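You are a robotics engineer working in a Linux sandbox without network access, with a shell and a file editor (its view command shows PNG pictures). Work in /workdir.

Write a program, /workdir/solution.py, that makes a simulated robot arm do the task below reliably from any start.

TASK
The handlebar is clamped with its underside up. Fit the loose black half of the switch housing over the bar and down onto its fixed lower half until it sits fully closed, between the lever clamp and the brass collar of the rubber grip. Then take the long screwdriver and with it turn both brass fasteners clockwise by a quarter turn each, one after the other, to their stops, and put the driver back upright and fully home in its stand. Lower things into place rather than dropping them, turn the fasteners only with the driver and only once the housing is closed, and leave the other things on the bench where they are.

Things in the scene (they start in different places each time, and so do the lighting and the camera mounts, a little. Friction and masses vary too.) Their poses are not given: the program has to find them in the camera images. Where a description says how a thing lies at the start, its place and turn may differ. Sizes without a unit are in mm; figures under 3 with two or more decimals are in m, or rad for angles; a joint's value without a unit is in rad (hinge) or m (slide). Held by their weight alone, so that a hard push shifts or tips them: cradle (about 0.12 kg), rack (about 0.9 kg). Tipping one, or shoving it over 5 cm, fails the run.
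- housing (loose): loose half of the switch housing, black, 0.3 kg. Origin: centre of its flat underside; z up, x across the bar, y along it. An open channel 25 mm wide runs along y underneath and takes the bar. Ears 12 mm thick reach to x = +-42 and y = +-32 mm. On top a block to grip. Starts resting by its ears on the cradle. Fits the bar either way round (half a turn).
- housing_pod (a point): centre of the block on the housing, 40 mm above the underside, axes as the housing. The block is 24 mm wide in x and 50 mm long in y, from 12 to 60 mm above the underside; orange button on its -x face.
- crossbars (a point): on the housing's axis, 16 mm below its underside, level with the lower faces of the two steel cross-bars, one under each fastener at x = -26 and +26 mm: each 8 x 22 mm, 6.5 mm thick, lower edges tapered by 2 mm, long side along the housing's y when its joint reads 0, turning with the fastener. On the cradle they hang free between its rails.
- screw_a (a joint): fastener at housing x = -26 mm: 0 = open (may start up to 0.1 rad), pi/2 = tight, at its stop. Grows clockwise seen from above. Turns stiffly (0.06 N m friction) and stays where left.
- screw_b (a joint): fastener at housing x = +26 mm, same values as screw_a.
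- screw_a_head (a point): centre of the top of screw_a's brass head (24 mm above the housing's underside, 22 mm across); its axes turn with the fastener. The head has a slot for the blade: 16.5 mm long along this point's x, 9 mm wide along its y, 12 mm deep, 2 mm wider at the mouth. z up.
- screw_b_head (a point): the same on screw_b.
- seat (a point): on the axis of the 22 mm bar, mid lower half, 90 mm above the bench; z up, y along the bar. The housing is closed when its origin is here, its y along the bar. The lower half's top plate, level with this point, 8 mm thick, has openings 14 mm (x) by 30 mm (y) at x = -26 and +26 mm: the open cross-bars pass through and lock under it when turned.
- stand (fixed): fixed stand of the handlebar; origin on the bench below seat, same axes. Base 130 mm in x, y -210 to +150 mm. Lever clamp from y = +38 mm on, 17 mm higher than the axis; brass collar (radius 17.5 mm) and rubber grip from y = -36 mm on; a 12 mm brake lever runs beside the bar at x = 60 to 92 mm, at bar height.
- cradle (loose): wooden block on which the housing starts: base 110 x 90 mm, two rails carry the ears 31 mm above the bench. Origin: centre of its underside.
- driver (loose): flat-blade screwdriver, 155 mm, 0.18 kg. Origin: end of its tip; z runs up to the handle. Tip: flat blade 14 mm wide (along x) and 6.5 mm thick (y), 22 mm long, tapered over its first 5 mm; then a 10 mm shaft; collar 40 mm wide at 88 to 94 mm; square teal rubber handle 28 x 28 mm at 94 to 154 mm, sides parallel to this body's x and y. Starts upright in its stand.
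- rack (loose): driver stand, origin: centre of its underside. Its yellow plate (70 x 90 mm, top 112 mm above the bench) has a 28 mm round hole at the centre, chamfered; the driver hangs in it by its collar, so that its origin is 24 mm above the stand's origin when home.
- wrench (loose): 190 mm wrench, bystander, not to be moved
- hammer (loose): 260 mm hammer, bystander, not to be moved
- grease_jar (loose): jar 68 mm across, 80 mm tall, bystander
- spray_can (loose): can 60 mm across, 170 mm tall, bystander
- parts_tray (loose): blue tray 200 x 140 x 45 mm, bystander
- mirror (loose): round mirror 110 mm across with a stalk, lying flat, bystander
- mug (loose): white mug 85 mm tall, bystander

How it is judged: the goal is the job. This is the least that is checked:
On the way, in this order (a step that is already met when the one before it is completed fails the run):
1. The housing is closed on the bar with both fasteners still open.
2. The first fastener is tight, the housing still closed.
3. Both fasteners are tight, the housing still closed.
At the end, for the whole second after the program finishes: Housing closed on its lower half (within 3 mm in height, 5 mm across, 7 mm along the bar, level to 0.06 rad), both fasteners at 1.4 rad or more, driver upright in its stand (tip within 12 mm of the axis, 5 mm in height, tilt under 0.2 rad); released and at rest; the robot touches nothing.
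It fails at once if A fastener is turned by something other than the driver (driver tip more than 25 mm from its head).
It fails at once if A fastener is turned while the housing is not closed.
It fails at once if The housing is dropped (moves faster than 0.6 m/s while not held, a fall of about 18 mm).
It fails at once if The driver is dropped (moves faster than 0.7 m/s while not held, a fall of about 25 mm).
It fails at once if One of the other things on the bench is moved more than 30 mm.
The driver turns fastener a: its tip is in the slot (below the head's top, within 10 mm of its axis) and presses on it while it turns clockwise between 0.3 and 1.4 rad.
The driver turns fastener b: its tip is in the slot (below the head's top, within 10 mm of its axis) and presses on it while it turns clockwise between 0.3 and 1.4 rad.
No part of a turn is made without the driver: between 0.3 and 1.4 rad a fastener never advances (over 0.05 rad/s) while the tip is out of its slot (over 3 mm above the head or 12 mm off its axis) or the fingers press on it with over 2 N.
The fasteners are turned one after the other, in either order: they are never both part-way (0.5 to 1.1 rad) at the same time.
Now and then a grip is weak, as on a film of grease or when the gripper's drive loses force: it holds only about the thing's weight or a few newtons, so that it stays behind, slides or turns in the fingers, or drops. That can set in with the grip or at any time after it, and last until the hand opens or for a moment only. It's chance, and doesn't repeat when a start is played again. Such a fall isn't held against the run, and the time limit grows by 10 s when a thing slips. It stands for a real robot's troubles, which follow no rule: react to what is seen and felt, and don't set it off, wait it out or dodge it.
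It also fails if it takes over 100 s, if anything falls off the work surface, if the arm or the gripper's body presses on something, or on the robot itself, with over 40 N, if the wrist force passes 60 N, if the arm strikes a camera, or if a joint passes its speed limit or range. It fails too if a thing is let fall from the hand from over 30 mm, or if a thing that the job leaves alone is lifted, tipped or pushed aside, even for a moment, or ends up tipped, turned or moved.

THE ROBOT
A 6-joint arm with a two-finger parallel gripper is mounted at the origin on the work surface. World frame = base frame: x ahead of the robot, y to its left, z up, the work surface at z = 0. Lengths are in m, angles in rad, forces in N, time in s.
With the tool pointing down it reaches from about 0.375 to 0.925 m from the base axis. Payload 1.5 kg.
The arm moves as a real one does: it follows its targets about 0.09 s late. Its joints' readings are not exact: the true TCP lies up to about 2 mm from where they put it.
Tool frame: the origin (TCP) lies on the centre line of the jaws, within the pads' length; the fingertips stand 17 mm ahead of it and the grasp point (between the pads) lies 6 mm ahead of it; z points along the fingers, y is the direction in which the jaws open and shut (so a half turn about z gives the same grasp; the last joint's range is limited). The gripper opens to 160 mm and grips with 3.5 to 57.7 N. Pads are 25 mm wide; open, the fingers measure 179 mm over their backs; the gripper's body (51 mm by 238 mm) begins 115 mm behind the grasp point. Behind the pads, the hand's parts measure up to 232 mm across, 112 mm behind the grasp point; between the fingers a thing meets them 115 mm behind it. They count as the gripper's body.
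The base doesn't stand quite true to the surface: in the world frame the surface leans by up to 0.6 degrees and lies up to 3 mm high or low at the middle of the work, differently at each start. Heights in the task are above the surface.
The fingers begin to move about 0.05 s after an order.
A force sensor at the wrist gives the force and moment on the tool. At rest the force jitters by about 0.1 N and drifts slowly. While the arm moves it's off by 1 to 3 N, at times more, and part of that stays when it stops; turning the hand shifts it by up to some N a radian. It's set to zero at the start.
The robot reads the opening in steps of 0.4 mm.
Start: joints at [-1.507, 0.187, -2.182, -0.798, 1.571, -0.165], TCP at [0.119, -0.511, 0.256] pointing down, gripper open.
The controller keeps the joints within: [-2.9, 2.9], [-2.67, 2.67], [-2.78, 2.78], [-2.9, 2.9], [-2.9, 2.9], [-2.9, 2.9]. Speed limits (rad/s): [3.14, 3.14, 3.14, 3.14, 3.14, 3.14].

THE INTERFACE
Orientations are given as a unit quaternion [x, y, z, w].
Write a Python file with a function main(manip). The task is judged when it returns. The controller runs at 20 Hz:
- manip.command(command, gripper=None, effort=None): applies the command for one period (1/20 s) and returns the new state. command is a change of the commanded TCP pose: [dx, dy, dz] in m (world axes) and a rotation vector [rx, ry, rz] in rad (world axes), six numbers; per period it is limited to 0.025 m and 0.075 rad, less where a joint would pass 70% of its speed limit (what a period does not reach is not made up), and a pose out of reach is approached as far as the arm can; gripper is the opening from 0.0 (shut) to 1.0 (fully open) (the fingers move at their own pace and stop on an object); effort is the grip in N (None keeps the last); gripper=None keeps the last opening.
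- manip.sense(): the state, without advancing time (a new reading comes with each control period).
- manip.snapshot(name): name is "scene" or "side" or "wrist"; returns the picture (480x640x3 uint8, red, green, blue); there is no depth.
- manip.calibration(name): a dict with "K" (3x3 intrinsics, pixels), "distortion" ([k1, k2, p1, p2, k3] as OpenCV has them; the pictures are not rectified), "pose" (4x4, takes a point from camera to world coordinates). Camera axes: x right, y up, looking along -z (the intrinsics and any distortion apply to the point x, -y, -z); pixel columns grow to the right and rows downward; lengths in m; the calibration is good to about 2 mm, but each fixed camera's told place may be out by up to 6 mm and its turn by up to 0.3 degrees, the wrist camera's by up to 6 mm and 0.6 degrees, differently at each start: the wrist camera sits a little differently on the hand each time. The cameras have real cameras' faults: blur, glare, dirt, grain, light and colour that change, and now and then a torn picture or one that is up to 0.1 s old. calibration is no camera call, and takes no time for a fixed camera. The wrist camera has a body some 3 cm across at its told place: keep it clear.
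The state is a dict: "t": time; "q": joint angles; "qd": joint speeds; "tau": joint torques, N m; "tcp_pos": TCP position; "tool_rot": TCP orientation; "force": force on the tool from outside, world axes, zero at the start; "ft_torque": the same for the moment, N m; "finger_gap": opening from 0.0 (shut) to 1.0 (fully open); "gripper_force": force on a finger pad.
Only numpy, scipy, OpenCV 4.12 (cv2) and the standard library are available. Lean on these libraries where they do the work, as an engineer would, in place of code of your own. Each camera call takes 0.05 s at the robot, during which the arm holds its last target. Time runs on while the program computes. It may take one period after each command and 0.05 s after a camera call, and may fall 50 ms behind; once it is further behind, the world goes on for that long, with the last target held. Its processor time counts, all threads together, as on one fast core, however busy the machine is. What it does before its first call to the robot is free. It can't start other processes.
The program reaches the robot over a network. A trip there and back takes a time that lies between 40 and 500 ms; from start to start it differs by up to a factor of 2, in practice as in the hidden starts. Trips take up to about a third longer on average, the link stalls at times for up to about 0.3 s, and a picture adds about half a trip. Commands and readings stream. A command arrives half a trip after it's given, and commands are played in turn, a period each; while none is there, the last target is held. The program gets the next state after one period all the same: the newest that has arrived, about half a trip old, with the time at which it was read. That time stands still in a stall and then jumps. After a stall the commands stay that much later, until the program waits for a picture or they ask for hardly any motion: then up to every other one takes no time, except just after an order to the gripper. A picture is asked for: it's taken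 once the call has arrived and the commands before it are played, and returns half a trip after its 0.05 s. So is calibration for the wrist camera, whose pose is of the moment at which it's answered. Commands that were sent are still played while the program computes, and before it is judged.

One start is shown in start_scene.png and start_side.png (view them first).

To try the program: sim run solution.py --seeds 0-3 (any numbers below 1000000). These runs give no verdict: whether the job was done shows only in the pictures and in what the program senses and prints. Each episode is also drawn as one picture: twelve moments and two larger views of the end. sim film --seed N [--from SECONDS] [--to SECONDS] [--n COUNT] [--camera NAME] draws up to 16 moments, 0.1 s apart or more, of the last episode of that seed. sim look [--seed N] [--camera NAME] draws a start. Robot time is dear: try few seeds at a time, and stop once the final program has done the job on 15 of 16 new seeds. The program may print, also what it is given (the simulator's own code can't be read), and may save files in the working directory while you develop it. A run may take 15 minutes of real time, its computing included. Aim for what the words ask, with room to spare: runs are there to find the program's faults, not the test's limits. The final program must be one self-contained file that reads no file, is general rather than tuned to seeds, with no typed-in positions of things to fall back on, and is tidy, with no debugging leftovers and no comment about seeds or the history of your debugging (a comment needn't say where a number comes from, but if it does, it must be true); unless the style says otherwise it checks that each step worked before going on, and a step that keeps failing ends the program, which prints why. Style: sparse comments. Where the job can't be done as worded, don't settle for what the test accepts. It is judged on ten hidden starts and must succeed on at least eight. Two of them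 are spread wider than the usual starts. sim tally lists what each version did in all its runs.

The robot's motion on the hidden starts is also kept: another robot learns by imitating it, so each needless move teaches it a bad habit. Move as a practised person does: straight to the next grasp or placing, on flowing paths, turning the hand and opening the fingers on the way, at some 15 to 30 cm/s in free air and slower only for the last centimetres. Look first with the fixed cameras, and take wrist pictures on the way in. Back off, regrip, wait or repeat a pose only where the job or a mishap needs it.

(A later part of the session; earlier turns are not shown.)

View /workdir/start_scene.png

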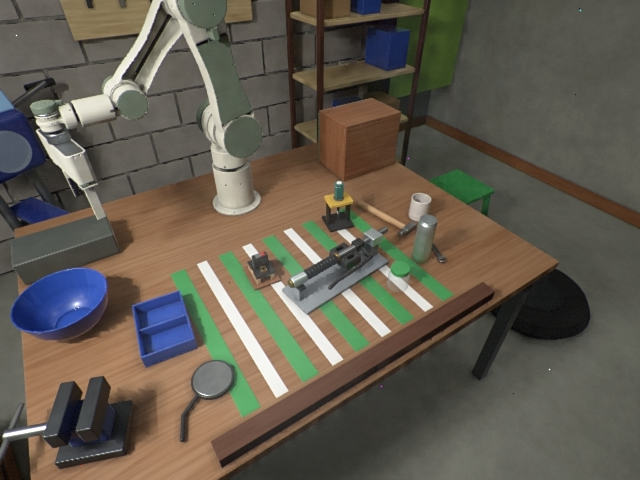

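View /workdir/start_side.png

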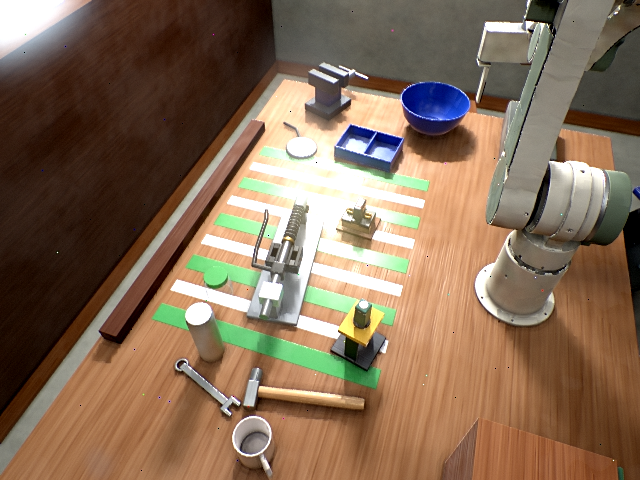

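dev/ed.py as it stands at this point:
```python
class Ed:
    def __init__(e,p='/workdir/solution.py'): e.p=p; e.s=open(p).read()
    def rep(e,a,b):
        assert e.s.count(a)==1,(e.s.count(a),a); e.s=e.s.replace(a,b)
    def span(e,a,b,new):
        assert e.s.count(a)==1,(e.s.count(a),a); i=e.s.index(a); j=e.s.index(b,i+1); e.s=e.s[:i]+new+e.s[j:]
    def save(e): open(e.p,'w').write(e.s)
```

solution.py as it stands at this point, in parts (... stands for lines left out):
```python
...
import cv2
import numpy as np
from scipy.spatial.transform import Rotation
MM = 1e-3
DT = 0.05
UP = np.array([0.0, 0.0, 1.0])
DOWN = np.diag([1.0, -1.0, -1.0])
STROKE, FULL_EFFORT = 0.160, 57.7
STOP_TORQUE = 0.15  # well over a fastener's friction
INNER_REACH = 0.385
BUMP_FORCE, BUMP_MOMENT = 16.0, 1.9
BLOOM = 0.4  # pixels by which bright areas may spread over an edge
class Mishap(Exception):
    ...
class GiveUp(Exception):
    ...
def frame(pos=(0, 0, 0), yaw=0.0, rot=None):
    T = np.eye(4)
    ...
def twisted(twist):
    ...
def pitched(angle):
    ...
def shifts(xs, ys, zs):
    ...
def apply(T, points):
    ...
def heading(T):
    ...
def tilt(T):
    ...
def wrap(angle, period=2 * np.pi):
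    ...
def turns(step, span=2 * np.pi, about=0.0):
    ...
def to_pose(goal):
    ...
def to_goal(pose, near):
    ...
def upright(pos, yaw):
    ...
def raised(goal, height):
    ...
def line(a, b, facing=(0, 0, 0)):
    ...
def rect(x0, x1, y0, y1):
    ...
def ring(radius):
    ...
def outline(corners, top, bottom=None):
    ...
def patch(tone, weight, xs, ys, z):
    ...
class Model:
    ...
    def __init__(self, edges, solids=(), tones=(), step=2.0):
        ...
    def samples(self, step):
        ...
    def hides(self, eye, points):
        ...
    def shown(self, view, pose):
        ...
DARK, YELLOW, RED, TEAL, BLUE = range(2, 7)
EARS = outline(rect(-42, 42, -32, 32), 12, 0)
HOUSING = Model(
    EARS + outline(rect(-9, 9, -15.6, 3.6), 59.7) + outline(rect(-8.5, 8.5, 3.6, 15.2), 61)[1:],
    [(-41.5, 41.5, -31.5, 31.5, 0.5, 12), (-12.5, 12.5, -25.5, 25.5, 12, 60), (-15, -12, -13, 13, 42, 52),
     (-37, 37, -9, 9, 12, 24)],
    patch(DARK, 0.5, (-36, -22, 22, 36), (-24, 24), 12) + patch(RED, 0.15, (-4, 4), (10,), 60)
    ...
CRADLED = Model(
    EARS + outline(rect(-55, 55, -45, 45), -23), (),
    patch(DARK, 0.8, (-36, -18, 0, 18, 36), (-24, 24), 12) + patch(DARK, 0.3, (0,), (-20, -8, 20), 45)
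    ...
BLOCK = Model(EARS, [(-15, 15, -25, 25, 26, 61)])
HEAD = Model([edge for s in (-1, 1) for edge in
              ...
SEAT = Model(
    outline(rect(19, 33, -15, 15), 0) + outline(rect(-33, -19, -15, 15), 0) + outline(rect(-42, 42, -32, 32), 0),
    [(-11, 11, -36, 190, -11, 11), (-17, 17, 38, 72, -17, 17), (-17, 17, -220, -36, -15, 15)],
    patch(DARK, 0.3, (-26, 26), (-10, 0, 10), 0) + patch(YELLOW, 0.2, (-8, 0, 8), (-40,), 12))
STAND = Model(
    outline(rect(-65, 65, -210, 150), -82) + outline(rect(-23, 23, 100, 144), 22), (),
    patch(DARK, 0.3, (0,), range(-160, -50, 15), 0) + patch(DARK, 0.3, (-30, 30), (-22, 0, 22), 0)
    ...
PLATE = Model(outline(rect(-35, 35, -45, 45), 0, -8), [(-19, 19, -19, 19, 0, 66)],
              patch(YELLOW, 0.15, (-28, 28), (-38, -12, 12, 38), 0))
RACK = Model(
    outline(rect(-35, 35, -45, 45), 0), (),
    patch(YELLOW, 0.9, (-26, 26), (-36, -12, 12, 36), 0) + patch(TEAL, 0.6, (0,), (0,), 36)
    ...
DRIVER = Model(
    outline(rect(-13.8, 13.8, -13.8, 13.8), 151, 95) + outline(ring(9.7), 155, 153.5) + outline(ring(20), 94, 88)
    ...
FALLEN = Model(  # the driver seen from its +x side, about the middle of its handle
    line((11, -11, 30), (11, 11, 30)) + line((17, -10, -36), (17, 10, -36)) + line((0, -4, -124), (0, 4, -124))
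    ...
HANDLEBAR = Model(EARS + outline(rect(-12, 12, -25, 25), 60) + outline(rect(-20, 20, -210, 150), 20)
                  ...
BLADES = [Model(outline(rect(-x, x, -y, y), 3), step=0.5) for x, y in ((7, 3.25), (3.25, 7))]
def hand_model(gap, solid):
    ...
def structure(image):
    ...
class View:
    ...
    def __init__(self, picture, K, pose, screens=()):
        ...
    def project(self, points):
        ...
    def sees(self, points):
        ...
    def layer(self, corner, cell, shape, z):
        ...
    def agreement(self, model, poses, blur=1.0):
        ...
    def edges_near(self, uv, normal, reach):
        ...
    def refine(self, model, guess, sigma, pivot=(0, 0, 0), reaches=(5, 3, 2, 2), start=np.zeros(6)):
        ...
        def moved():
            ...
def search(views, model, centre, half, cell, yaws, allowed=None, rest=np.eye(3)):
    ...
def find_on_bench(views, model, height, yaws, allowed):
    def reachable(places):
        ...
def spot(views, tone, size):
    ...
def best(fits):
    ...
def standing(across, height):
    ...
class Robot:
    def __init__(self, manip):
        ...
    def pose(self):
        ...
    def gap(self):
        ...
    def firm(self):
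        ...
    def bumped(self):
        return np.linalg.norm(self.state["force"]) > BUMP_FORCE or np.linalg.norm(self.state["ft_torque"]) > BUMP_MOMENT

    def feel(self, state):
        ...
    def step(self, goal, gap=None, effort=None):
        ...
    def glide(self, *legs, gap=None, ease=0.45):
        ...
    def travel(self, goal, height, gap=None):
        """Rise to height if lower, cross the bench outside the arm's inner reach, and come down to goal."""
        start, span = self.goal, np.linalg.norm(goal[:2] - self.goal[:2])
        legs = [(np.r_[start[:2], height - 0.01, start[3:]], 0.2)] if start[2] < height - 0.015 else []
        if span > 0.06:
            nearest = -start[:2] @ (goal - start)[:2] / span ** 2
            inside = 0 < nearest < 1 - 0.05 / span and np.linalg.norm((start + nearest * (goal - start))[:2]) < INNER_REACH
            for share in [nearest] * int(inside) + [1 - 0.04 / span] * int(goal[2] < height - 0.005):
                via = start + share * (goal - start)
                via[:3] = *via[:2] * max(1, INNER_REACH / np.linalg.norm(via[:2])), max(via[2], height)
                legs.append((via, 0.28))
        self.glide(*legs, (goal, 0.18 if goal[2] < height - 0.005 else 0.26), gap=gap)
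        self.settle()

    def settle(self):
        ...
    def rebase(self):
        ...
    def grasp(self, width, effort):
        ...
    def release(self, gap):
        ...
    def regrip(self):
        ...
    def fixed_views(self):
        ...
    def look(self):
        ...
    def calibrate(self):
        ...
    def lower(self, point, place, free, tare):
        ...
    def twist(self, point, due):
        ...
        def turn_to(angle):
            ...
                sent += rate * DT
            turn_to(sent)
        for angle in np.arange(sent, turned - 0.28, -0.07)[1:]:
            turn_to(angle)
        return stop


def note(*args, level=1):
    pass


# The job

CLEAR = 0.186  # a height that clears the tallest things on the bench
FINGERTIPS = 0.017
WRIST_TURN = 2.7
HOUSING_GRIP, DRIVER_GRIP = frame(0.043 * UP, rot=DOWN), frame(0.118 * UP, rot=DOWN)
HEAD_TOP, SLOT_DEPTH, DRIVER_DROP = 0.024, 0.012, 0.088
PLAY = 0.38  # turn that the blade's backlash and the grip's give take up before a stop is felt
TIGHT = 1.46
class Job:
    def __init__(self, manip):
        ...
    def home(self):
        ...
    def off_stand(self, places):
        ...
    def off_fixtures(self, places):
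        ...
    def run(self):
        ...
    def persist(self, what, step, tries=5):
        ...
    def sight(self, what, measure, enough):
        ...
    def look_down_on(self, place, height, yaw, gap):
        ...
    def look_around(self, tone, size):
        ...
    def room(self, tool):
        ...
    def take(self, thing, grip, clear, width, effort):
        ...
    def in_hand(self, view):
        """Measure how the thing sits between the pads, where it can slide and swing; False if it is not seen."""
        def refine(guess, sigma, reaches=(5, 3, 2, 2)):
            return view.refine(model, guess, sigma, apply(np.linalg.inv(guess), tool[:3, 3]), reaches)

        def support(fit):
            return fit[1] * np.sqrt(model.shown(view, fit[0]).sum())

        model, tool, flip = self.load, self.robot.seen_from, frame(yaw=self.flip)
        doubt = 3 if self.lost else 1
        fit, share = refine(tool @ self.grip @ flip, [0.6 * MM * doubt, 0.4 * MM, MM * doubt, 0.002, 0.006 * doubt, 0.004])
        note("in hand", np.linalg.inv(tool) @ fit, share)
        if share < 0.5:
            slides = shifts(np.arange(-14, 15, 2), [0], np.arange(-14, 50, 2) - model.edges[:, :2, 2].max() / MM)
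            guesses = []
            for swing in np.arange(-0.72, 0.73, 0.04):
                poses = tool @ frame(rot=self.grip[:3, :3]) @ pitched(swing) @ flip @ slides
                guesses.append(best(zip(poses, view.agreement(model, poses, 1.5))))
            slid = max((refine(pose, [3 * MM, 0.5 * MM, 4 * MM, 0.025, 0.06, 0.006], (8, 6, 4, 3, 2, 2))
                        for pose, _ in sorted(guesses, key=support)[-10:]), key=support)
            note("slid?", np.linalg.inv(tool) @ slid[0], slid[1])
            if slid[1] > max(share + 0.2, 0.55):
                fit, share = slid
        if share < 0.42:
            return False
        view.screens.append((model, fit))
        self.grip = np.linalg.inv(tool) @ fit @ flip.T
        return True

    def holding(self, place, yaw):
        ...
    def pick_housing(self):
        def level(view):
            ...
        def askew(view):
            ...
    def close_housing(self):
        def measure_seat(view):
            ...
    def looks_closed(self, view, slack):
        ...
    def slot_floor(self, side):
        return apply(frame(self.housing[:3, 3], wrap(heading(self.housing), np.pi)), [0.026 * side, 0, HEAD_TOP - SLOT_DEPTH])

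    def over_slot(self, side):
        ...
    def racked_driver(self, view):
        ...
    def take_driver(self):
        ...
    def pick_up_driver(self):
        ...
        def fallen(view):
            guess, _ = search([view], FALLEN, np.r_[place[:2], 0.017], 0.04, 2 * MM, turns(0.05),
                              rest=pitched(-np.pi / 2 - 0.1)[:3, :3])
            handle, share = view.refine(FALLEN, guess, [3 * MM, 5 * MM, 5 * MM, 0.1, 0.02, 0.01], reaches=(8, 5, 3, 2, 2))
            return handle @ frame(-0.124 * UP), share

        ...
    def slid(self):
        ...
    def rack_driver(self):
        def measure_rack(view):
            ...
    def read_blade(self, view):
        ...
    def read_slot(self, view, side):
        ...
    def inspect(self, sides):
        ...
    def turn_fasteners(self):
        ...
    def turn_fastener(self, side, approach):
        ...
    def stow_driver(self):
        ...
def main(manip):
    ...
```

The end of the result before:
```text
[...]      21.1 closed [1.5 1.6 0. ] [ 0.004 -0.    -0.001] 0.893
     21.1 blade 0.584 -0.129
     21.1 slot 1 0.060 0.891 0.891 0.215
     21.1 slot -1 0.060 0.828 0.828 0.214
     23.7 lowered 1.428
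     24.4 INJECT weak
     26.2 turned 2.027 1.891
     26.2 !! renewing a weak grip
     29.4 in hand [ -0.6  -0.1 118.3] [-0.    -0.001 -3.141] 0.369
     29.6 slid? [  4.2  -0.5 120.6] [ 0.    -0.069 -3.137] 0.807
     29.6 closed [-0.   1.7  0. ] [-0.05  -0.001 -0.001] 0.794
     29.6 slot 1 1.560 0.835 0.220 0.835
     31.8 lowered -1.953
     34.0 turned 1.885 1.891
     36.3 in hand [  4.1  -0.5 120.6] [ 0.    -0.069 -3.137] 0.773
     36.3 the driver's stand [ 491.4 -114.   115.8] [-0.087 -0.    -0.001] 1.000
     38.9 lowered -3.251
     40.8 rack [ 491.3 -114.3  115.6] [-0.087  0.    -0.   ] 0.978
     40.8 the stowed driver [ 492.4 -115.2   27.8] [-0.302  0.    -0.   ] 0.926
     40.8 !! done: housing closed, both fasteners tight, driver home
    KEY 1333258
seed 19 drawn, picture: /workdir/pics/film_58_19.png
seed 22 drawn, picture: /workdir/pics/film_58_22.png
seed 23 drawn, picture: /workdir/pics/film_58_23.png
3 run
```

```bash
cd /workdir/dev && python3 - <<'E'
import pickle,numpy as np
from scipy.spatial.transform import Rotation
for s in (19,21):
    d=pickle.load(open(f'/workdir/data/r{s}.pkl','rb'))
    for lo,hi in ((0.4,0.6),(0.6,1.0),(1.0,1.3)):
        L=[x[3] for x in d['log'] if lo<np.arccos(-Rotation.from_quat(x[3]['tool_rot']).as_matrix()[2,2])<hi]
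        M=np.array([np.linalg.norm(x['ft_torque']) for x in L]);F=np.array([np.linalg.norm(x['force']) for x in L])
        print(s,lo,hi,len(L),'M',np.percentile(M,[10,50,90,100]).round(2),'F',np.percentile(F,[50,100]).round(1))
    Q=np.array([x[3]['q'] for x in d['log']]); print(Q.min(0).round(2),Q.max(0).round(2))
E
awk 'length>120{print FILENAME": "FNR": "length}' ../solution.py
```

```text
19 0.4 0.6 113 M [0.62 0.64 0.85 0.92] F [0.7 3.3]
19 0.6 1.0 17 M [0.81 1.01 1.28 1.39] F [0.8 1.7]
19 1.0 1.3 112 M [1.16 1.53 1.57 1.72] F [ 1.4 11. ]
[-1.51 -0.   -2.49 -1.48  0.96 -2.33] [ 0.46  0.89 -1.12  0.76  1.98  2.13]
21 0.4 0.6 117 M [0.62 0.65 0.93 1.05] F [0.7 3.8]
21 0.6 1.0 23 M [0.91 1.14 1.44 1.46] F [2.  3.8]
21 1.0 1.3 113 M [1.15 1.64 1.68 1.76] F [1.8 8.3]
[-1.51 -0.08 -2.61 -1.5   1.47 -1.95] [ 0.19  1.13 -0.59  1.12  2.09  1.77]
../solution.py: 463: 123
../solution.py: 742: 123
../solution.py: 840: 126
../solution.py: 870: 122
```

```bash
cd /workdir/dev && cat > e7.py <<'E'
from ed import Ed
e=Ed()
e.rep('''        return np.linalg.norm(self.state["force"]) > BUMP_FORCE or np.linalg.norm(self.state["ft_torque"]) > BUMP_MOMENT
''','''        force, moment = np.linalg.norm([self.state["force"], self.state["ft_torque"]], axis=1)
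        return force > BUMP_FORCE or moment > BUMP_MOMENT + 1.6 * np.sin(tilt(self.pose))  # a leaning hand adds its own
''')
e.rep('''            inside = 0 < nearest < 1 - 0.05 / span and np.linalg.norm((start + nearest * (goal - start))[:2]) < INNER_REACH
''','''            radius = np.linalg.norm((start + nearest * (goal - start))[:2])
            inside = 0 < nearest < 1 - 0.05 / span and radius < INNER_REACH
''')
e.rep('''        fit, share = refine(tool @ self.grip @ flip, [0.6 * MM * doubt, 0.4 * MM, MM * doubt, 0.002, 0.006 * doubt, 0.004])
''','''        fit, share = refine(tool @ self.grip @ flip,
                            [0.6 * MM * doubt, 0.4 * MM, MM * doubt, 0.002, 0.006 * doubt, 0.004])
''')
e.rep('''        return apply(frame(self.housing[:3, 3], wrap(heading(self.housing), np.pi)), [0.026 * side, 0, HEAD_TOP - SLOT_DEPTH])
''','''        housing = frame(self.housing[:3, 3], wrap(heading(self.housing), np.pi))
        return apply(housing, [0.026 * side, 0, HEAD_TOP - SLOT_DEPTH])
''')
e.rep('''[3 * MM, 5 * MM, 5 * MM, 0.1, 0.02, 0.01], reaches=(8, 5, 3, 2, 2))''','''[3 * MM, 5 * MM, 5 * MM, 0.1, 0.02, 0.01], reaches=(8, 5, 3, 2))''')
e.save()
E
python3 e7.py; cp ../solution.py sol_notes.py; python3 - <<'E'
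import re
s=open('/workdir/solution.py').read()
s=s.replace("def note(*args, level=1):\n    pass\n\n\n","")
s=re.sub(r'(?m)^\s*note\(.*\)\n','',s)
open('/workdir/solution.py','w').write(s)
E
cd ..; grep -n "note" solution.py; awk 'length>120' solution.py; python3 -m pyflakes solution.py 2>&1 | head; python3 - <<'E'
import ast,re
s=open('/workdir/solution.py').read(); t=ast.parse(s)
names=[n.name for n in ast.walk(t) if isinstance(n,(ast.FunctionDef,ast.ClassDef))]+[x.id for n in t.body if isinstance(n,ast.Assign) for tg in n.targets for x in ast.walk(tg) if isinstance(x,ast.Name)]
print([n for n in names if len(re.findall(r'\b'+n+r'\b',s))<2])
E
sed -n '385,1000p' solution.py
```

```text
['main']
def standing(across, height):
    """How far a thing that stands on the level may be from a guess."""
    return [across, across, height, 0.005, 0.005, 0.1]


# The robot

class Robot:
    def __init__(self, manip):
        self.manip = manip
        cal = manip.calibration("wrist")
        self.state = manip.sense()
        self.K = cal["K"]
        self.told = np.linalg.inv(self.pose) @ (cal["pose"] * [1, -1, -1, 1])
        self.camera = self.told
        self.goal = to_goal(self.pose, self.state["q"][0] - self.state["q"][5])
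        self.held_gap, self.effort = None, 0.0
        self.fresh, self.seen_from, self.tare = True, self.pose, np.zeros(3)

    @property
    def pose(self):
        return frame(self.state["tcp_pos"], rot=Rotation.from_quat(self.state["tool_rot"]).as_matrix())

    @property
    def gap(self):
        return self.state["finger_gap"] * STROKE

    @property
    def firm(self):
        return abs(self.gap - self.held_gap) < 2 * MM and self.state["gripper_force"] > 0.75 * self.effort

    @property
    def bumped(self):
        force, moment = np.linalg.norm([self.state["force"], self.state["ft_torque"]], axis=1)
        return force > BUMP_FORCE or moment > BUMP_MOMENT + 1.6 * np.sin(tilt(self.pose))  # a leaning hand adds its own

    def feel(self, state):
        self.state = state
        if self.held_gap is not None and self.gap < self.held_gap - 5 * MM:
            self.held_gap = None
            raise Mishap("it slipped out of the fingers")

    def step(self, goal, gap=None, effort=None):
        """Spend one period moving towards goal, within the controller's limits; squeeze harder if the grip fades."""
        change = goal - self.goal
        goal = self.goal + change / max(1, np.linalg.norm(change[:3]) / 0.024, np.linalg.norm(change[3:]) / 0.073)
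        turn = Rotation.from_matrix(to_pose(goal)[:3, :3] @ to_pose(self.goal)[:3, :3].T).as_rotvec()
        if self.held_gap is not None and not self.firm:
            effort = FULL_EFFORT
        state = self.manip.command(np.r_[goal[:3] - self.goal[:3], turn],
                                   gripper=None if gap is None else gap / STROKE, effort=effort)
        self.goal, self.fresh = goal, state["t"] > self.state["t"]
        self.feel(state)

    def glide(self, *legs, gap=None, ease=0.45):
        """Follow (goal, speed) legs as one flowing move."""
        knots, times = [self.goal], [0.0]
        for goal, speed in legs:
            change = goal - knots[-1]
            times.append(times[-1] + max(np.linalg.norm(change[:3]) / speed, np.linalg.norm(change[3:]) / 1.3, DT))
            knots.append(goal)
        window = np.hanning(round(ease / DT) + 2)[1:-1]
        at = np.arange(2 - len(window), np.ceil(times[-1] / DT) + len(window)) * DT
        path = [np.convolve(np.interp(at, times, k), window / window.sum(), "valid") for k in np.transpose(knots)]
        path = np.transpose(path)
        for i, goal in enumerate(path):
            self.step(goal, gap if i == 0 else None)
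            if i > 8 and self.bumped:
                for back in path[max(i - 14, 0):i - 2][::-2]:
                    self.step(back)
                self.settle()
                raise Mishap("the hand or its load bumped into something")

    def travel(self, goal, height, gap=None):
        """Rise to height if lower, cross the bench outside the arm's inner reach, and come down to goal."""
        start, span = self.goal, np.linalg.norm(goal[:2] - self.goal[:2])
        legs = [(np.r_[start[:2], height - 0.01, start[3:]], 0.2)] if start[2] < height - 0.015 else []
        if span > 0.06:
            nearest = -start[:2] @ (goal - start)[:2] / span ** 2
            radius = np.linalg.norm((start + nearest * (goal - start))[:2])
            inside = 0 < nearest < 1 - 0.05 / span and radius < INNER_REACH
            for share in [nearest] * int(inside) + [1 - 0.04 / span] * int(goal[2] < height - 0.005):
                via = start + share * (goal - start)
                via[:3] = *via[:2] * max(1, INNER_REACH / np.linalg.norm(via[:2])), max(via[2], height)
                legs.append((via, 0.28))
        self.glide(*legs, (goal, 0.18 if goal[2] < height - 0.005 else 0.26), gap=gap)
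        self.settle()

    def settle(self):
        recent = []
        for _ in range(30):
            self.step(self.goal)
            if self.fresh:
                recent.append(to_goal(self.pose, self.goal[5]))
            if len(recent) >= 3:
                moved = np.ptp(recent[-3:], axis=0)
                if np.linalg.norm(moved[:3]) < 0.6 * MM and np.linalg.norm(moved[3:]) < 0.004:
                    return

    def rebase(self):
        """At rest in free air, count further moves from where the tool really is."""
        self.goal = to_goal(self.pose, self.goal[5])

    def grasp(self, width, effort):
        self.step(self.goal, 0.0, effort)
        gaps = []
        for _ in range(40):
            self.step(self.goal)
            pressing = self.state["gripper_force"] > 0.3
            if self.fresh and (gaps or not pressing):
                gaps.append(self.gap)
            if len(gaps) > 1 and (pressing or self.gap < 2 * MM) and abs(gaps[-1] - gaps[-2]) < 0.5 * MM:
                break
        if abs(self.gap - width) > 4 * MM:
            raise Mishap(f"the fingers closed to {self.gap / MM:.0f} mm instead of {width / MM:.0f} mm")
        self.held_gap, self.effort = self.gap, effort

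    def release(self, gap):
        self.held_gap = None
        self.step(self.goal, gap)
        for _ in range(40):
            if self.gap > gap - 2 * MM:
                return
            self.step(self.goal)

    def regrip(self):
        """Renew a weak grip on a supported thing, too quickly for it to topple."""
        print("renewing a weak grip")
        self.settle()
        width, self.held_gap = self.held_gap, None
        for _ in range(3):
            self.step(self.goal, width + 8 * MM)
        self.grasp(width, self.effort)

    def fixed_views(self):
        views = []
        for name in ("scene", "side"):
            picture, cal = self.manip.snapshot(name), self.manip.calibration(name)
            views.append(View(cv2.undistort(picture, cal["K"], cal["distortion"]), cal["K"],
                              cal["pose"] * [1, -1, -1, 1]))
        return views

    def look(self):
        before = to_goal(self.pose, self.goal[5])
        picture = self.manip.snapshot("wrist")
        self.feel(self.manip.sense())
        self.seen_from = to_pose(0.4 * before + 0.6 * to_goal(self.pose, self.goal[5]))  # the arm still creeps a little
        return View(picture, self.K, self.seen_from @ self.camera, [(hand_model(self.gap, True), self.seen_from)])

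    def calibrate(self):
        """Find how the wrist camera sits on the hand from the fingers in its picture."""
        poses = shifts(range(-8, 9), range(-8, 9), range(-8, 9, 2))
        for _ in range(3):
            view, fingers = View(self.manip.snapshot("wrist"), self.K, self.told), hand_model(self.gap, False)
            start = [*poses[view.agreement(fingers, poses, 1.5).argmax(), :3, 3], 0, 0, 0]
            hand, share = view.refine(fingers, np.eye(4), [4 * MM] * 3 + [0.005] * 3,
                                      reaches=(6, 4, 3, 2, 2), start=start)
            if share > 0.6:
                self.camera = np.linalg.inv(hand) @ self.told
                return
        raise GiveUp("the fingers are not to be made out in the wrist picture")

    def lower(self, point, place, free, tare):
        """Lower a tool point onto place by feel, giving way sideways; no contact is due above the height free.

        Returns the height over place at which it stopped."""
        aim, speed, touched, heights, pressed = np.zeros(2), 0.0, False, [], 0
        for _ in range(160):
            if not self.fresh:
                self.step(self.goal)
                continue
            offset = apply(self.pose, point) - place
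            force, height = self.state["force"] - tare, offset[2]
            side = np.linalg.norm(force[:2])
            if height > free and np.linalg.norm(force) < 3:
                tare = tare + 0.3 * force
            goal = self.goal.copy()
            if side > 1.5 and height < free:
                goal[:2] += force[:2] * min(0.04 * MM * (1 - 1.5 / side), 0.3 * MM / side)
                aim = offset[:2]
            elif force[2] < 1.5 and height > 2 * MM:
                goal[:2] += 0.08 * np.clip(aim - offset[:2], -2 * MM, 2 * MM)
            if force[2] > 3.5 and not touched:
                touched, speed, goal[2] = True, 0.0, max(goal[2], self.pose[2, 3] - 0.6 * MM)
            elif touched and force[2] > 1.5:
                speed = 0.0
                goal[2] -= np.clip(0.02 * MM * (6 - force[2]), -0.6 * MM, 0.1 * MM)
            else:
                speed = min(speed + 0.004, np.interp(height, [2 * MM, 8 * MM], [0.007, 0.022]))
                goal[2] = max(goal[2] - speed * DT, self.pose[2, 3] - 5 * MM)
            heights.append(height)
            pressed = pressed + 1 if force[2] > 3 else 0
            patience = 2 if height < 3.5 * MM else 16
            if pressed >= patience and np.ptp(heights[-patience:]) < 0.3 * MM:
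                break
            if height < -7 * MM or np.linalg.norm(aim) > 6 * MM:
                break
            self.step(goal)
        self.tare = tare
        return height

    def twist(self, point, due):
        """Turn clockwise about the upright through a tool point until a stop is felt, then ease off.

        Returns the angle at which the stop was felt, or None."""
        def turn_to(angle):
            self.step(to_goal(frame(axis, -angle) @ frame(-arm, rot=rot), self.goal[5]))

        rot, yaw = to_pose(self.goal)[:3, :3], self.goal[5]
        arm = rot @ point
        axis, rest = self.goal[:3] + arm, self.state["ft_torque"][2]
        sent, rate, stop = 0.0, 0.0, None
        while stop is None and sent < due + 0.45:
            if self.fresh:
                force, torque = self.state["force"] - self.tare, self.state["ft_torque"][2] - rest
                turned = yaw - to_goal(self.pose, self.goal[5])[5]
                if torque > STOP_TORQUE:
                    stop = turned
                    break
                axis += 0.025 * MM * np.clip(force - np.clip(force, [-2.5, -2.5, 3], [2.5, 2.5, 7]), -8, 8)
                rate = min(rate + 0.3, 1.35, max(0.45, 4 * (due - sent)))
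                sent += rate * DT
            turn_to(sent)
        for angle in np.arange(sent, turned - 0.28, -0.07)[1:]:
            turn_to(angle)
        return stop


# The job

CLEAR = 0.186  # a height that clears the tallest things on the bench
FINGERTIPS = 0.017
WRIST_TURN = 2.7
HOUSING_GRIP, DRIVER_GRIP = frame(0.043 * UP, rot=DOWN), frame(0.118 * UP, rot=DOWN)
HEAD_TOP, SLOT_DEPTH, DRIVER_DROP = 0.024, 0.012, 0.088
PLAY = 0.38  # turn that the blade's backlash and the grip's give take up before a stop is felt
TIGHT = 1.46


class Job:
    def __init__(self, manip):
        self.robot = Robot(manip)
        self.robot.calibrate()
        views = self.robot.fixed_views()
        self.seat = find_on_bench(views, STAND, 0.090, turns(0.06), lambda places: True)
        self.rack = find_on_bench(views, RACK, 0.112, turns(0.2, np.pi), self.off_stand)
        self.housing = find_on_bench(views, CRADLED, 0.031, turns(0.2), self.off_fixtures)
        self.load, self.grip = None, None  # model of the held thing, and its pose in the tool frame
        self.flip = 0.0  # the thing's half turn against that pose, if any
        self.along = None  # evidence that the blade's width lies along the tool's x rather than its y
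        self.turn = {1: 0.05, -1: 0.05}  # of the fasteners further from and nearer to the robot
        self.lost = False  # the thing being worked with may not be where it should be

    @property
    def home(self):
        return self.rack[:3, 3] - DRIVER_DROP * UP

    def off_stand(self, places):
        own = (places - self.seat[:2, 3]) @ self.seat[:2, :2]
        return (np.abs(own - [0, -0.03]) > [0.09, 0.205]).any(-1)

    def off_fixtures(self, places):
        return self.off_stand(places) & (np.linalg.norm(places - self.rack[:2, 3], axis=-1) > 0.085)

    def run(self):
        self.persist("close the housing", self.close_housing)
        self.persist("turn the fasteners", self.turn_fasteners)
        self.persist("put the driver back", self.stow_driver)

    def persist(self, what, step, tries=5):
        for attempt in range(tries):
            try:
                if attempt and self.robot.held_gap is not None:
                    self.in_hand(self.robot.look())
                step()
                self.lost = False
                return
            except Mishap as mishap:
                print(f"trouble while trying to {what}: {mishap}")
                self.lost |= self.robot.held_gap is None
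        raise GiveUp(f"could not {what} in {tries} tries")

    def sight(self, what, measure, enough):
        """Take wrist pictures until measure finds enough of its model's edges in one."""
        for _ in range(3):
            pose, share = measure(self.robot.look())
            if share > enough:
                return pose
        raise Mishap(f"{what} is not to be seen where it should be")

    def look_down_on(self, place, height, yaw, gap):
        """Stop short of place, with the tool at height, so that the wrist camera looks straight down on it."""
        goal = upright(apply(frame([*place[:2], height], yaw), [-0.045, 0, 0]), yaw)
        goal[:2] *= max(1, INNER_REACH / np.linalg.norm(goal[:2]))
        self.robot.travel(goal, max(height, CLEAR + FINGERTIPS + 0.02), gap)
        self.robot.rebase()

    def look_around(self, tone, size):
        """Where a lost thing's colour shows, from high above the hand's place or else to the fixed cameras."""
        robot = self.robot
        robot.travel(upright([*robot.goal[:2], 0.32], robot.goal[5]), 0.32, 0.14)
        place, strength = spot([robot.look()], tone, size)
        if strength < 0.65:
            place, strength = spot(robot.fixed_views(), tone, size)
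        return place if strength > 0.6 else None

    def room(self, tool):
        """How far the hand and its camera stay from the handlebar and the driver's stand."""
        points = np.vstack([apply(self.seat, HANDLEBAR.points), apply(self.rack, PLATE.points)])
        points = apply(np.linalg.inv(tool), points)[:, None]
        boxes = np.vstack([hand_model(0.052, True).solids, [self.robot.camera[:3, 3:] + [-0.02, 0.02]]])
        return np.maximum(boxes[..., 0] - points, points - boxes[..., 1]).max(2).min()

    def take(self, thing, grip, clear, width, effort):
        """Grasp across the thing's y so that it sits at grip in the tool frame, coming in from clear away."""
        robot, ahead = self.robot, np.arctan2(thing[1, 3], thing[0, 3]) - 0.15
        goal = to_goal(thing @ np.linalg.inv(grip), ahead)
        goal[5] = np.clip(goal[5], ahead - WRIST_TURN, ahead + WRIST_TURN)
        if np.linalg.norm(goal[3:5]) < 0.04:
            goal[3:5] = 0
        above = np.r_[apply(to_pose(goal), -clear * UP), goal[3:]]
        if self.lost:
            over = np.r_[above[:2], robot.goal[2], goal[3:]]
            robot.glide((over, 0.2), (above, 0.12), (goal, 0.05), gap=width + 0.024)
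        else:
            robot.glide((above, 0.16), (goal, 0.12), gap=width + 0.03)
        robot.settle()
        try:
            robot.grasp(width, effort)
            if not robot.firm:
                robot.regrip()
            if not robot.firm:
                raise Mishap("the grip stays weak")
        except Mishap:
            robot.release(width + 0.024)
            raise
        x, _, z = apply(np.linalg.inv(robot.pose), thing[:3, 3])
        self.grip = frame([x, 0, z], rot=grip[:3, :3])

    def in_hand(self, view):
        """Measure how the thing sits between the pads, where it can slide and swing; False if it is not seen."""
        def refine(guess, sigma, reaches=(5, 3, 2, 2)):
            return view.refine(model, guess, sigma, apply(np.linalg.inv(guess), tool[:3, 3]), reaches)

        def support(fit):
            return fit[1] * np.sqrt(model.shown(view, fit[0]).sum())

        model, tool, flip = self.load, self.robot.seen_from, frame(yaw=self.flip)
        doubt = 3 if self.lost else 1
        fit, share = refine(tool @ self.grip @ flip,
                            [0.6 * MM * doubt, 0.4 * MM, MM * doubt, 0.002, 0.006 * doubt, 0.004])
        if share < 0.5:
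            slides = shifts(np.arange(-14, 15, 2), [0], np.arange(-14, 50, 2) - model.edges[:, :2, 2].max() / MM)
            guesses = []
            for swing in np.arange(-0.72, 0.73, 0.04):
                poses = tool @ frame(rot=self.grip[:3, :3]) @ pitched(swing) @ flip @ slides
                guesses.append(best(zip(poses, view.agreement(model, poses, 1.5))))
            slid = max((refine(pose, [3 * MM, 0.5 * MM, 4 * MM, 0.025, 0.06, 0.006], (8, 6, 4, 3, 2, 2))
                        for pose, _ in sorted(guesses, key=support)[-10:]), key=support)
            if slid[1] > max(share + 0.2, 0.55):
                fit, share = slid
        if share < 0.42:
            return False
        view.screens.append((model, fit))
        self.grip = np.linalg.inv(tool) @ fit @ flip.T
        return True

    def holding(self, place, yaw):
        """The tool goal that holds the thing upright at place; a slight tilt in the hand is left alone."""
        goal = to_goal(frame(place, yaw) @ np.linalg.inv(self.grip), yaw)
        if np.linalg.norm(goal[3:5]) < 0.025:
            goal[3:5] = 0
            goal[:3] = place - to_pose(goal)[:3, :3] @ self.grip[:3, 3]
        return goal

    # The housing

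    def pick_housing(self):
        def level(view):
            guess, _ = search([view], HOUSING, self.housing[:3, 3], 0.035, 1.5 * MM, turns(0.08))
            return view.refine(HOUSING, guess, standing(5 * MM, 3 * MM))

        def askew(view):
            leans = [[0, 0, 0]] + [[a * np.cos(b), a * np.sin(b), 0] for a in (0.3, 0.6) for b in turns(np.pi / 4)]
            hits = [search([view], HOUSING, np.r_[place[:2], z], 0.05, 2 * MM, turns(0.15), rest=rest)
                    for z in (0.025, 0.095) for rest in Rotation.from_rotvec(leans).as_matrix()]
            fits = sorted(hits, key=lambda hit: hit[1])[-5:]
            for reaches in ((10, 7, 5), (5, 3, 2), (3, 2, 2)):
                fits = [view.refine(HOUSING, pose, [5 * MM, 5 * MM, 10 * MM, 0.1, 0.1, 0.1], 0.03 * UP, reaches)
                        for pose, _ in fits]
            return best(fits)

        if self.lost:
            place = self.look_around(RED, 0.014)
            if place is None:
                raise GiveUp("the housing is lost, or lies so that it cannot be taken from above")
            self.look_down_on(place, CLEAR + FINGERTIPS, self.robot.goal[5], None)
            self.housing = self.sight("the housing", askew, 0.58)
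        else:
            self.look_down_on(self.housing[:3, 3], 0.155, wrap(heading(self.housing), np.pi), 0.080)
            self.housing = self.sight("the housing", level, 0.6)
        self.load, self.flip = HOUSING, wrap(heading(self.housing), np.pi) - heading(self.housing)
        self.take(self.housing @ frame(yaw=self.flip), HOUSING_GRIP, 0.035, 0.050, 35)

    def close_housing(self):
        def measure_seat(view):
            if not self.in_hand(view):
                return self.seat, 0.0
            guess, _ = search([view], SEAT, self.seat[:3, 3], 0.025, MM, turns(0.025, 0.3, heading(self.seat)))
            return view.refine(SEAT, guess, standing(5 * MM, 3 * MM))

        robot = self.robot
        if robot.held_gap is None:
            self.pick_housing()
        yaw = wrap(heading(self.seat), np.pi)
        vantage = self.holding(apply(frame([*self.seat[:2, 3], CLEAR + 0.016], yaw), [-0.075, 0, 0]), yaw)
        robot.travel(vantage, vantage[2])
        self.seat = self.sight("the lower half", measure_seat, 0.55)
        goal, tare = self.holding(self.seat[:3, 3], wrap(heading(self.seat), np.pi)), robot.state["force"]
        robot.glide((raised(goal, 0.05), 0.2), (raised(goal, 0.025), 0.07), ease=0.4)
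        height = robot.lower(self.grip[:3, 3], self.seat[:3, 3], 0.019, tare)
        if height > 4 * MM and self.in_hand(robot.look()):
            height = apply(robot.pose, self.grip[:3, 3])[2] - self.seat[2, 3]
        if height > 4 * MM:
            raise Mishap(f"the housing stopped {height / MM:.0f} mm short of closed")
        self.seat[2, 3] += height if abs(height) < 2.5 * MM else 0
        self.housing = robot.pose @ self.grip @ frame(yaw=self.flip)
        robot.release(0.070)
        if not any(self.looks_closed(robot.look(), 3) for _ in range(2)):
            raise Mishap("the housing does not look closed")

    def looks_closed(self, view, slack):
        guess, _ = search([view], HOUSING, self.seat[:3, 3], 8 * MM, MM, turns(0.03, 0.18, heading(self.housing)))
        fit, share = view.refine(HOUSING, guess, [2 * MM, 2 * MM, 0.5 * MM * slack, 0.003 * slack, 0.003 * slack, 0.03])
        offset = np.linalg.inv(self.seat) @ fit
        x, y, z = offset[:3, 3]
        if share < 0.5 or abs(x) > 4.5 * MM or abs(y) > 7 * MM or z > 3 * MM or tilt(offset) > 0.05:
            return False
        self.housing = frame([*fit[:2, 3], self.seat[2, 3]], heading(fit))
        return True

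    # The driver

    def slot_floor(self, side):
        housing = frame(self.housing[:3, 3], wrap(heading(self.housing), np.pi))
        return apply(housing, [0.026 * side, 0, HEAD_TOP - SLOT_DEPTH])

    def over_slot(self, side):
        """The yaw that lines the blade up with a slot and leaves the wrist room for the turn."""
        floor = self.slot_floor(side)
        least = np.arctan2(floor[1], floor[0]) - 0.75
        across = self.along is not None and self.along < 0
        return least + (heading(self.housing) - self.turn[side] - across * np.pi / 2 - least) % np.pi

    def racked_driver(self, view):
        guess, _ = search([view], PLATE, self.rack[:3, 3], 0.035, 1.5 * MM, turns(0.06, np.pi))
        rack, share = view.refine(PLATE, guess, standing(5 * MM, 3 * MM))
        if share < 0.75:
            return rack, 0.0
        self.rack = rack
        guess, _ = search([view], DRIVER, self.home, 0.011, MM, turns(0.06, np.pi / 2))
        return view.refine(DRIVER, guess, standing(3 * MM, 0.7 * MM), 0.12 * UP)

    def take_driver(self):
        self.look_down_on(self.home, 0.232, 0.0, 0.066)
        driver = self.sight("the driver", self.racked_driver, 0.45)
        self.load, self.flip, self.along = DRIVER, 0.0, None
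        self.take(driver @ frame(yaw=wrap(heading(driver), np.pi / 2) - heading(driver)), DRIVER_GRIP, 0.062, 0.028, 45)

    def pick_up_driver(self):
        """Take the driver from the bench, if it has fallen there."""
        def fallen(view):
            guess, _ = search([view], FALLEN, np.r_[place[:2], 0.017], 0.04, 2 * MM, turns(0.05),
                              rest=pitched(-np.pi / 2 - 0.1)[:3, :3])
            handle, share = view.refine(FALLEN, guess, [3 * MM, 5 * MM, 5 * MM, 0.1, 0.02, 0.01], reaches=(8, 5, 3, 2))
            return handle @ frame(-0.124 * UP), share

        place = self.look_around(TEAL, 0.028)
        if place is None or np.linalg.norm(place[:2] - self.home[:2]) < 0.055:
            return
        self.look_down_on(place, CLEAR + FINGERTIPS, self.robot.goal[5], None)
        driver = self.sight("the fallen driver", fallen, 0.55)
        for slant in (1.15, 1.3, 1.45):  # the less the hand leans here, the more it must at the stand
            grip = frame(0.010 * UP, rot=DOWN) @ pitched(-slant) @ frame(-0.122 * UP)
            if self.room(driver @ np.linalg.inv(grip)) > 6 * MM:
                self.take(driver, grip, 0.07, 0.028, 45)
                return
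        raise GiveUp("the driver has fallen where the hand has no room")

    @property
    def slid(self):
        """Whether the driver sits too far from its working grip."""
        return tilt(self.grip) > 0.2 or self.grip[2, 3] > DRIVER_GRIP[2, 3] + 0.018

    def rack_driver(self):
        def measure_rack(view):
            if not self.in_hand(view):
                return self.rack, 0.0
            if self.slid:  # the leaning hand does not have the stand in view
                return self.rack, 1.0
            return view.refine(PLATE, self.rack, standing(3 * MM, MM), reaches=(8, 5, 3, 2))

        robot, yaw = self.robot, self.robot.goal[5]
        if self.slid:
            yaw = max(np.arctan2(self.home[1], self.home[0]) + np.array([0, -0.4, 0.4, -0.8, 0.8]),
                      key=lambda yaw: min(self.room(to_pose(self.holding(self.home, yaw))), 0.02))
        robot.travel(self.holding(self.rack[:3, 3] + 0.03 * UP, yaw), self.holding(CLEAR * UP, yaw)[2])
        self.rack = self.sight("the driver's stand", measure_rack, 0.7)
        goal, tare = self.holding(self.home, yaw), robot.state["force"]
        robot.glide((raised(goal, DRIVER_DROP + 0.012), 0.08), (raised(goal, 0.025), 0.06 if self.slid else 0.15),
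                    (raised(goal, 0.009), 0.06), ease=0.35)
        height = robot.lower(self.grip[:3, 3], self.home, 0.004, tare)
        if height > 4.3 * MM:
            raise Mishap(f"the driver stopped {height / MM:.0f} mm short of home")
        robot.release(0.056)
        robot.glide((raised(robot.goal, 0.08), 0.2))
        robot.settle()
        self.lost = False

    def read_blade(self, view):
        """The square handle hides which way the blade lies, but the blade's end shows past the collar."""
        poses = self.robot.seen_from @ self.grip @ shifts((-1, -0.5, 0, 0.5, 1), (-0.5, 0, 0.5), [0])
        along, across = (view.agreement(blade, poses, 0.7).max() for blade in BLADES)
        self.along = along - across + 0.05

    def read_slot(self, view, side):
        angles = np.arange(-0.04, 1.66, 0.02)
        top = self.slot_floor(side) + SLOT_DEPTH * UP
        view.screens.append((BLOCK, self.housing))
        match = view.agreement(HEAD, [frame(top, heading(self.housing) - a) for a in angles])
        if match.max() > 0.45:
            self.turn[side] = angles[match.argmax()]

    def inspect(self, sides):
        """Measure the driver in the hand, the housing, and the turn of the fasteners on sides."""
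        for _ in range(3):
            view = self.robot.look()
            seen = self.in_hand(view)
            if seen and self.slid:
                raise Mishap("the driver has slid in the fingers")
            if seen and self.looks_closed(view, 1):
                if self.along is None:
                    self.read_blade(view)
                for side in sides:
                    self.read_slot(view, side)
                return
        raise Mishap("driver and closed housing are not to be seen where they should be")

    def turn_fasteners(self):
        robot = self.robot
        if robot.held_gap is None and self.lost:
            self.pick_up_driver()
        if robot.held_gap is not None and self.slid:
            self.rack_driver()
        if robot.held_gap is None:
            self.take_driver()
        yaw = self.over_slot(1)
        vantage = self.holding(apply(frame([*self.housing[:2, 3], CLEAR], yaw), [-0.06, 0, 0]), yaw)
        robot.travel(vantage, vantage[2])
        self.inspect((1, -1))
        last = None
        for side in (1, -1):
            if self.turn[side] > TIGHT:
                continue
            goal = self.holding(self.slot_floor(side), self.over_slot(side))
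            over_block, hover = raised(goal, 0.062), raised(goal, 0.030)
            approach = [(over_block, 0.2), (hover, 0.12)]
            if last is not None:
                swing = [0, 0, 0, 0, 0, 0.3 * (goal[5] - robot.goal[5])]
                robot.glide((raised(robot.goal, 0.016), 0.08), (raised(robot.goal, 0.062) + swing, 0.15),
                            (over_block - swing, 0.15), (hover, 0.12), ease=0.35)
                robot.settle()
                self.inspect((last,))
                approach = []
            self.turn_fastener(side, approach)
            last = side
        if min(self.turn.values()) < TIGHT:
            raise Mishap("a fastener does not look tight")

    def turn_fastener(self, side, approach):
        robot = self.robot
        floor, tare = self.slot_floor(side), robot.state["force"]
        robot.glide(*approach, (raised(self.holding(floor, self.over_slot(side)), 0.019), 0.06), ease=0.35)
        height = robot.lower(self.grip[:3, 3], floor, 0.015, tare)
        if height > 4.3 * MM:
            self.along -= np.copysign(0.45, self.along)
            raise Mishap(f"the blade stopped {height / MM:.0f} mm short of the slot's floor")
        if not robot.firm:
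            robot.regrip()
        due = np.pi / 2 - self.turn[side] + PLAY
        turned = robot.twist(self.grip[:3, 3], due)
        if not robot.firm or (turned is not None and height < -6 * MM):  # the fingers gave way or slid down the handle
            robot.regrip()
        if turned is None or turned < due - 0.12:
            self.along = None
            raise Mishap("the fastener's stop was not felt where it should be")
        self.turn[side] = np.pi / 2

    def stow_driver(self):
        robot = self.robot
        if robot.held_gap is None:
            self.pick_up_driver()
        if robot.held_gap is not None:
            self.rack_driver()
        if self.lost or self.slid:
            self.look_down_on(self.home, 0.232, 0.0, None)
        self.sight("the stowed driver", self.racked_driver, 0.45)


def main(manip):
    cv2.setNumThreads(1)
    try:
        Job(manip).run()
        print("done: housing closed, both fasteners tight, driver home")
    except GiveUp as reason:
        print(f"giving up: {reason}")
```

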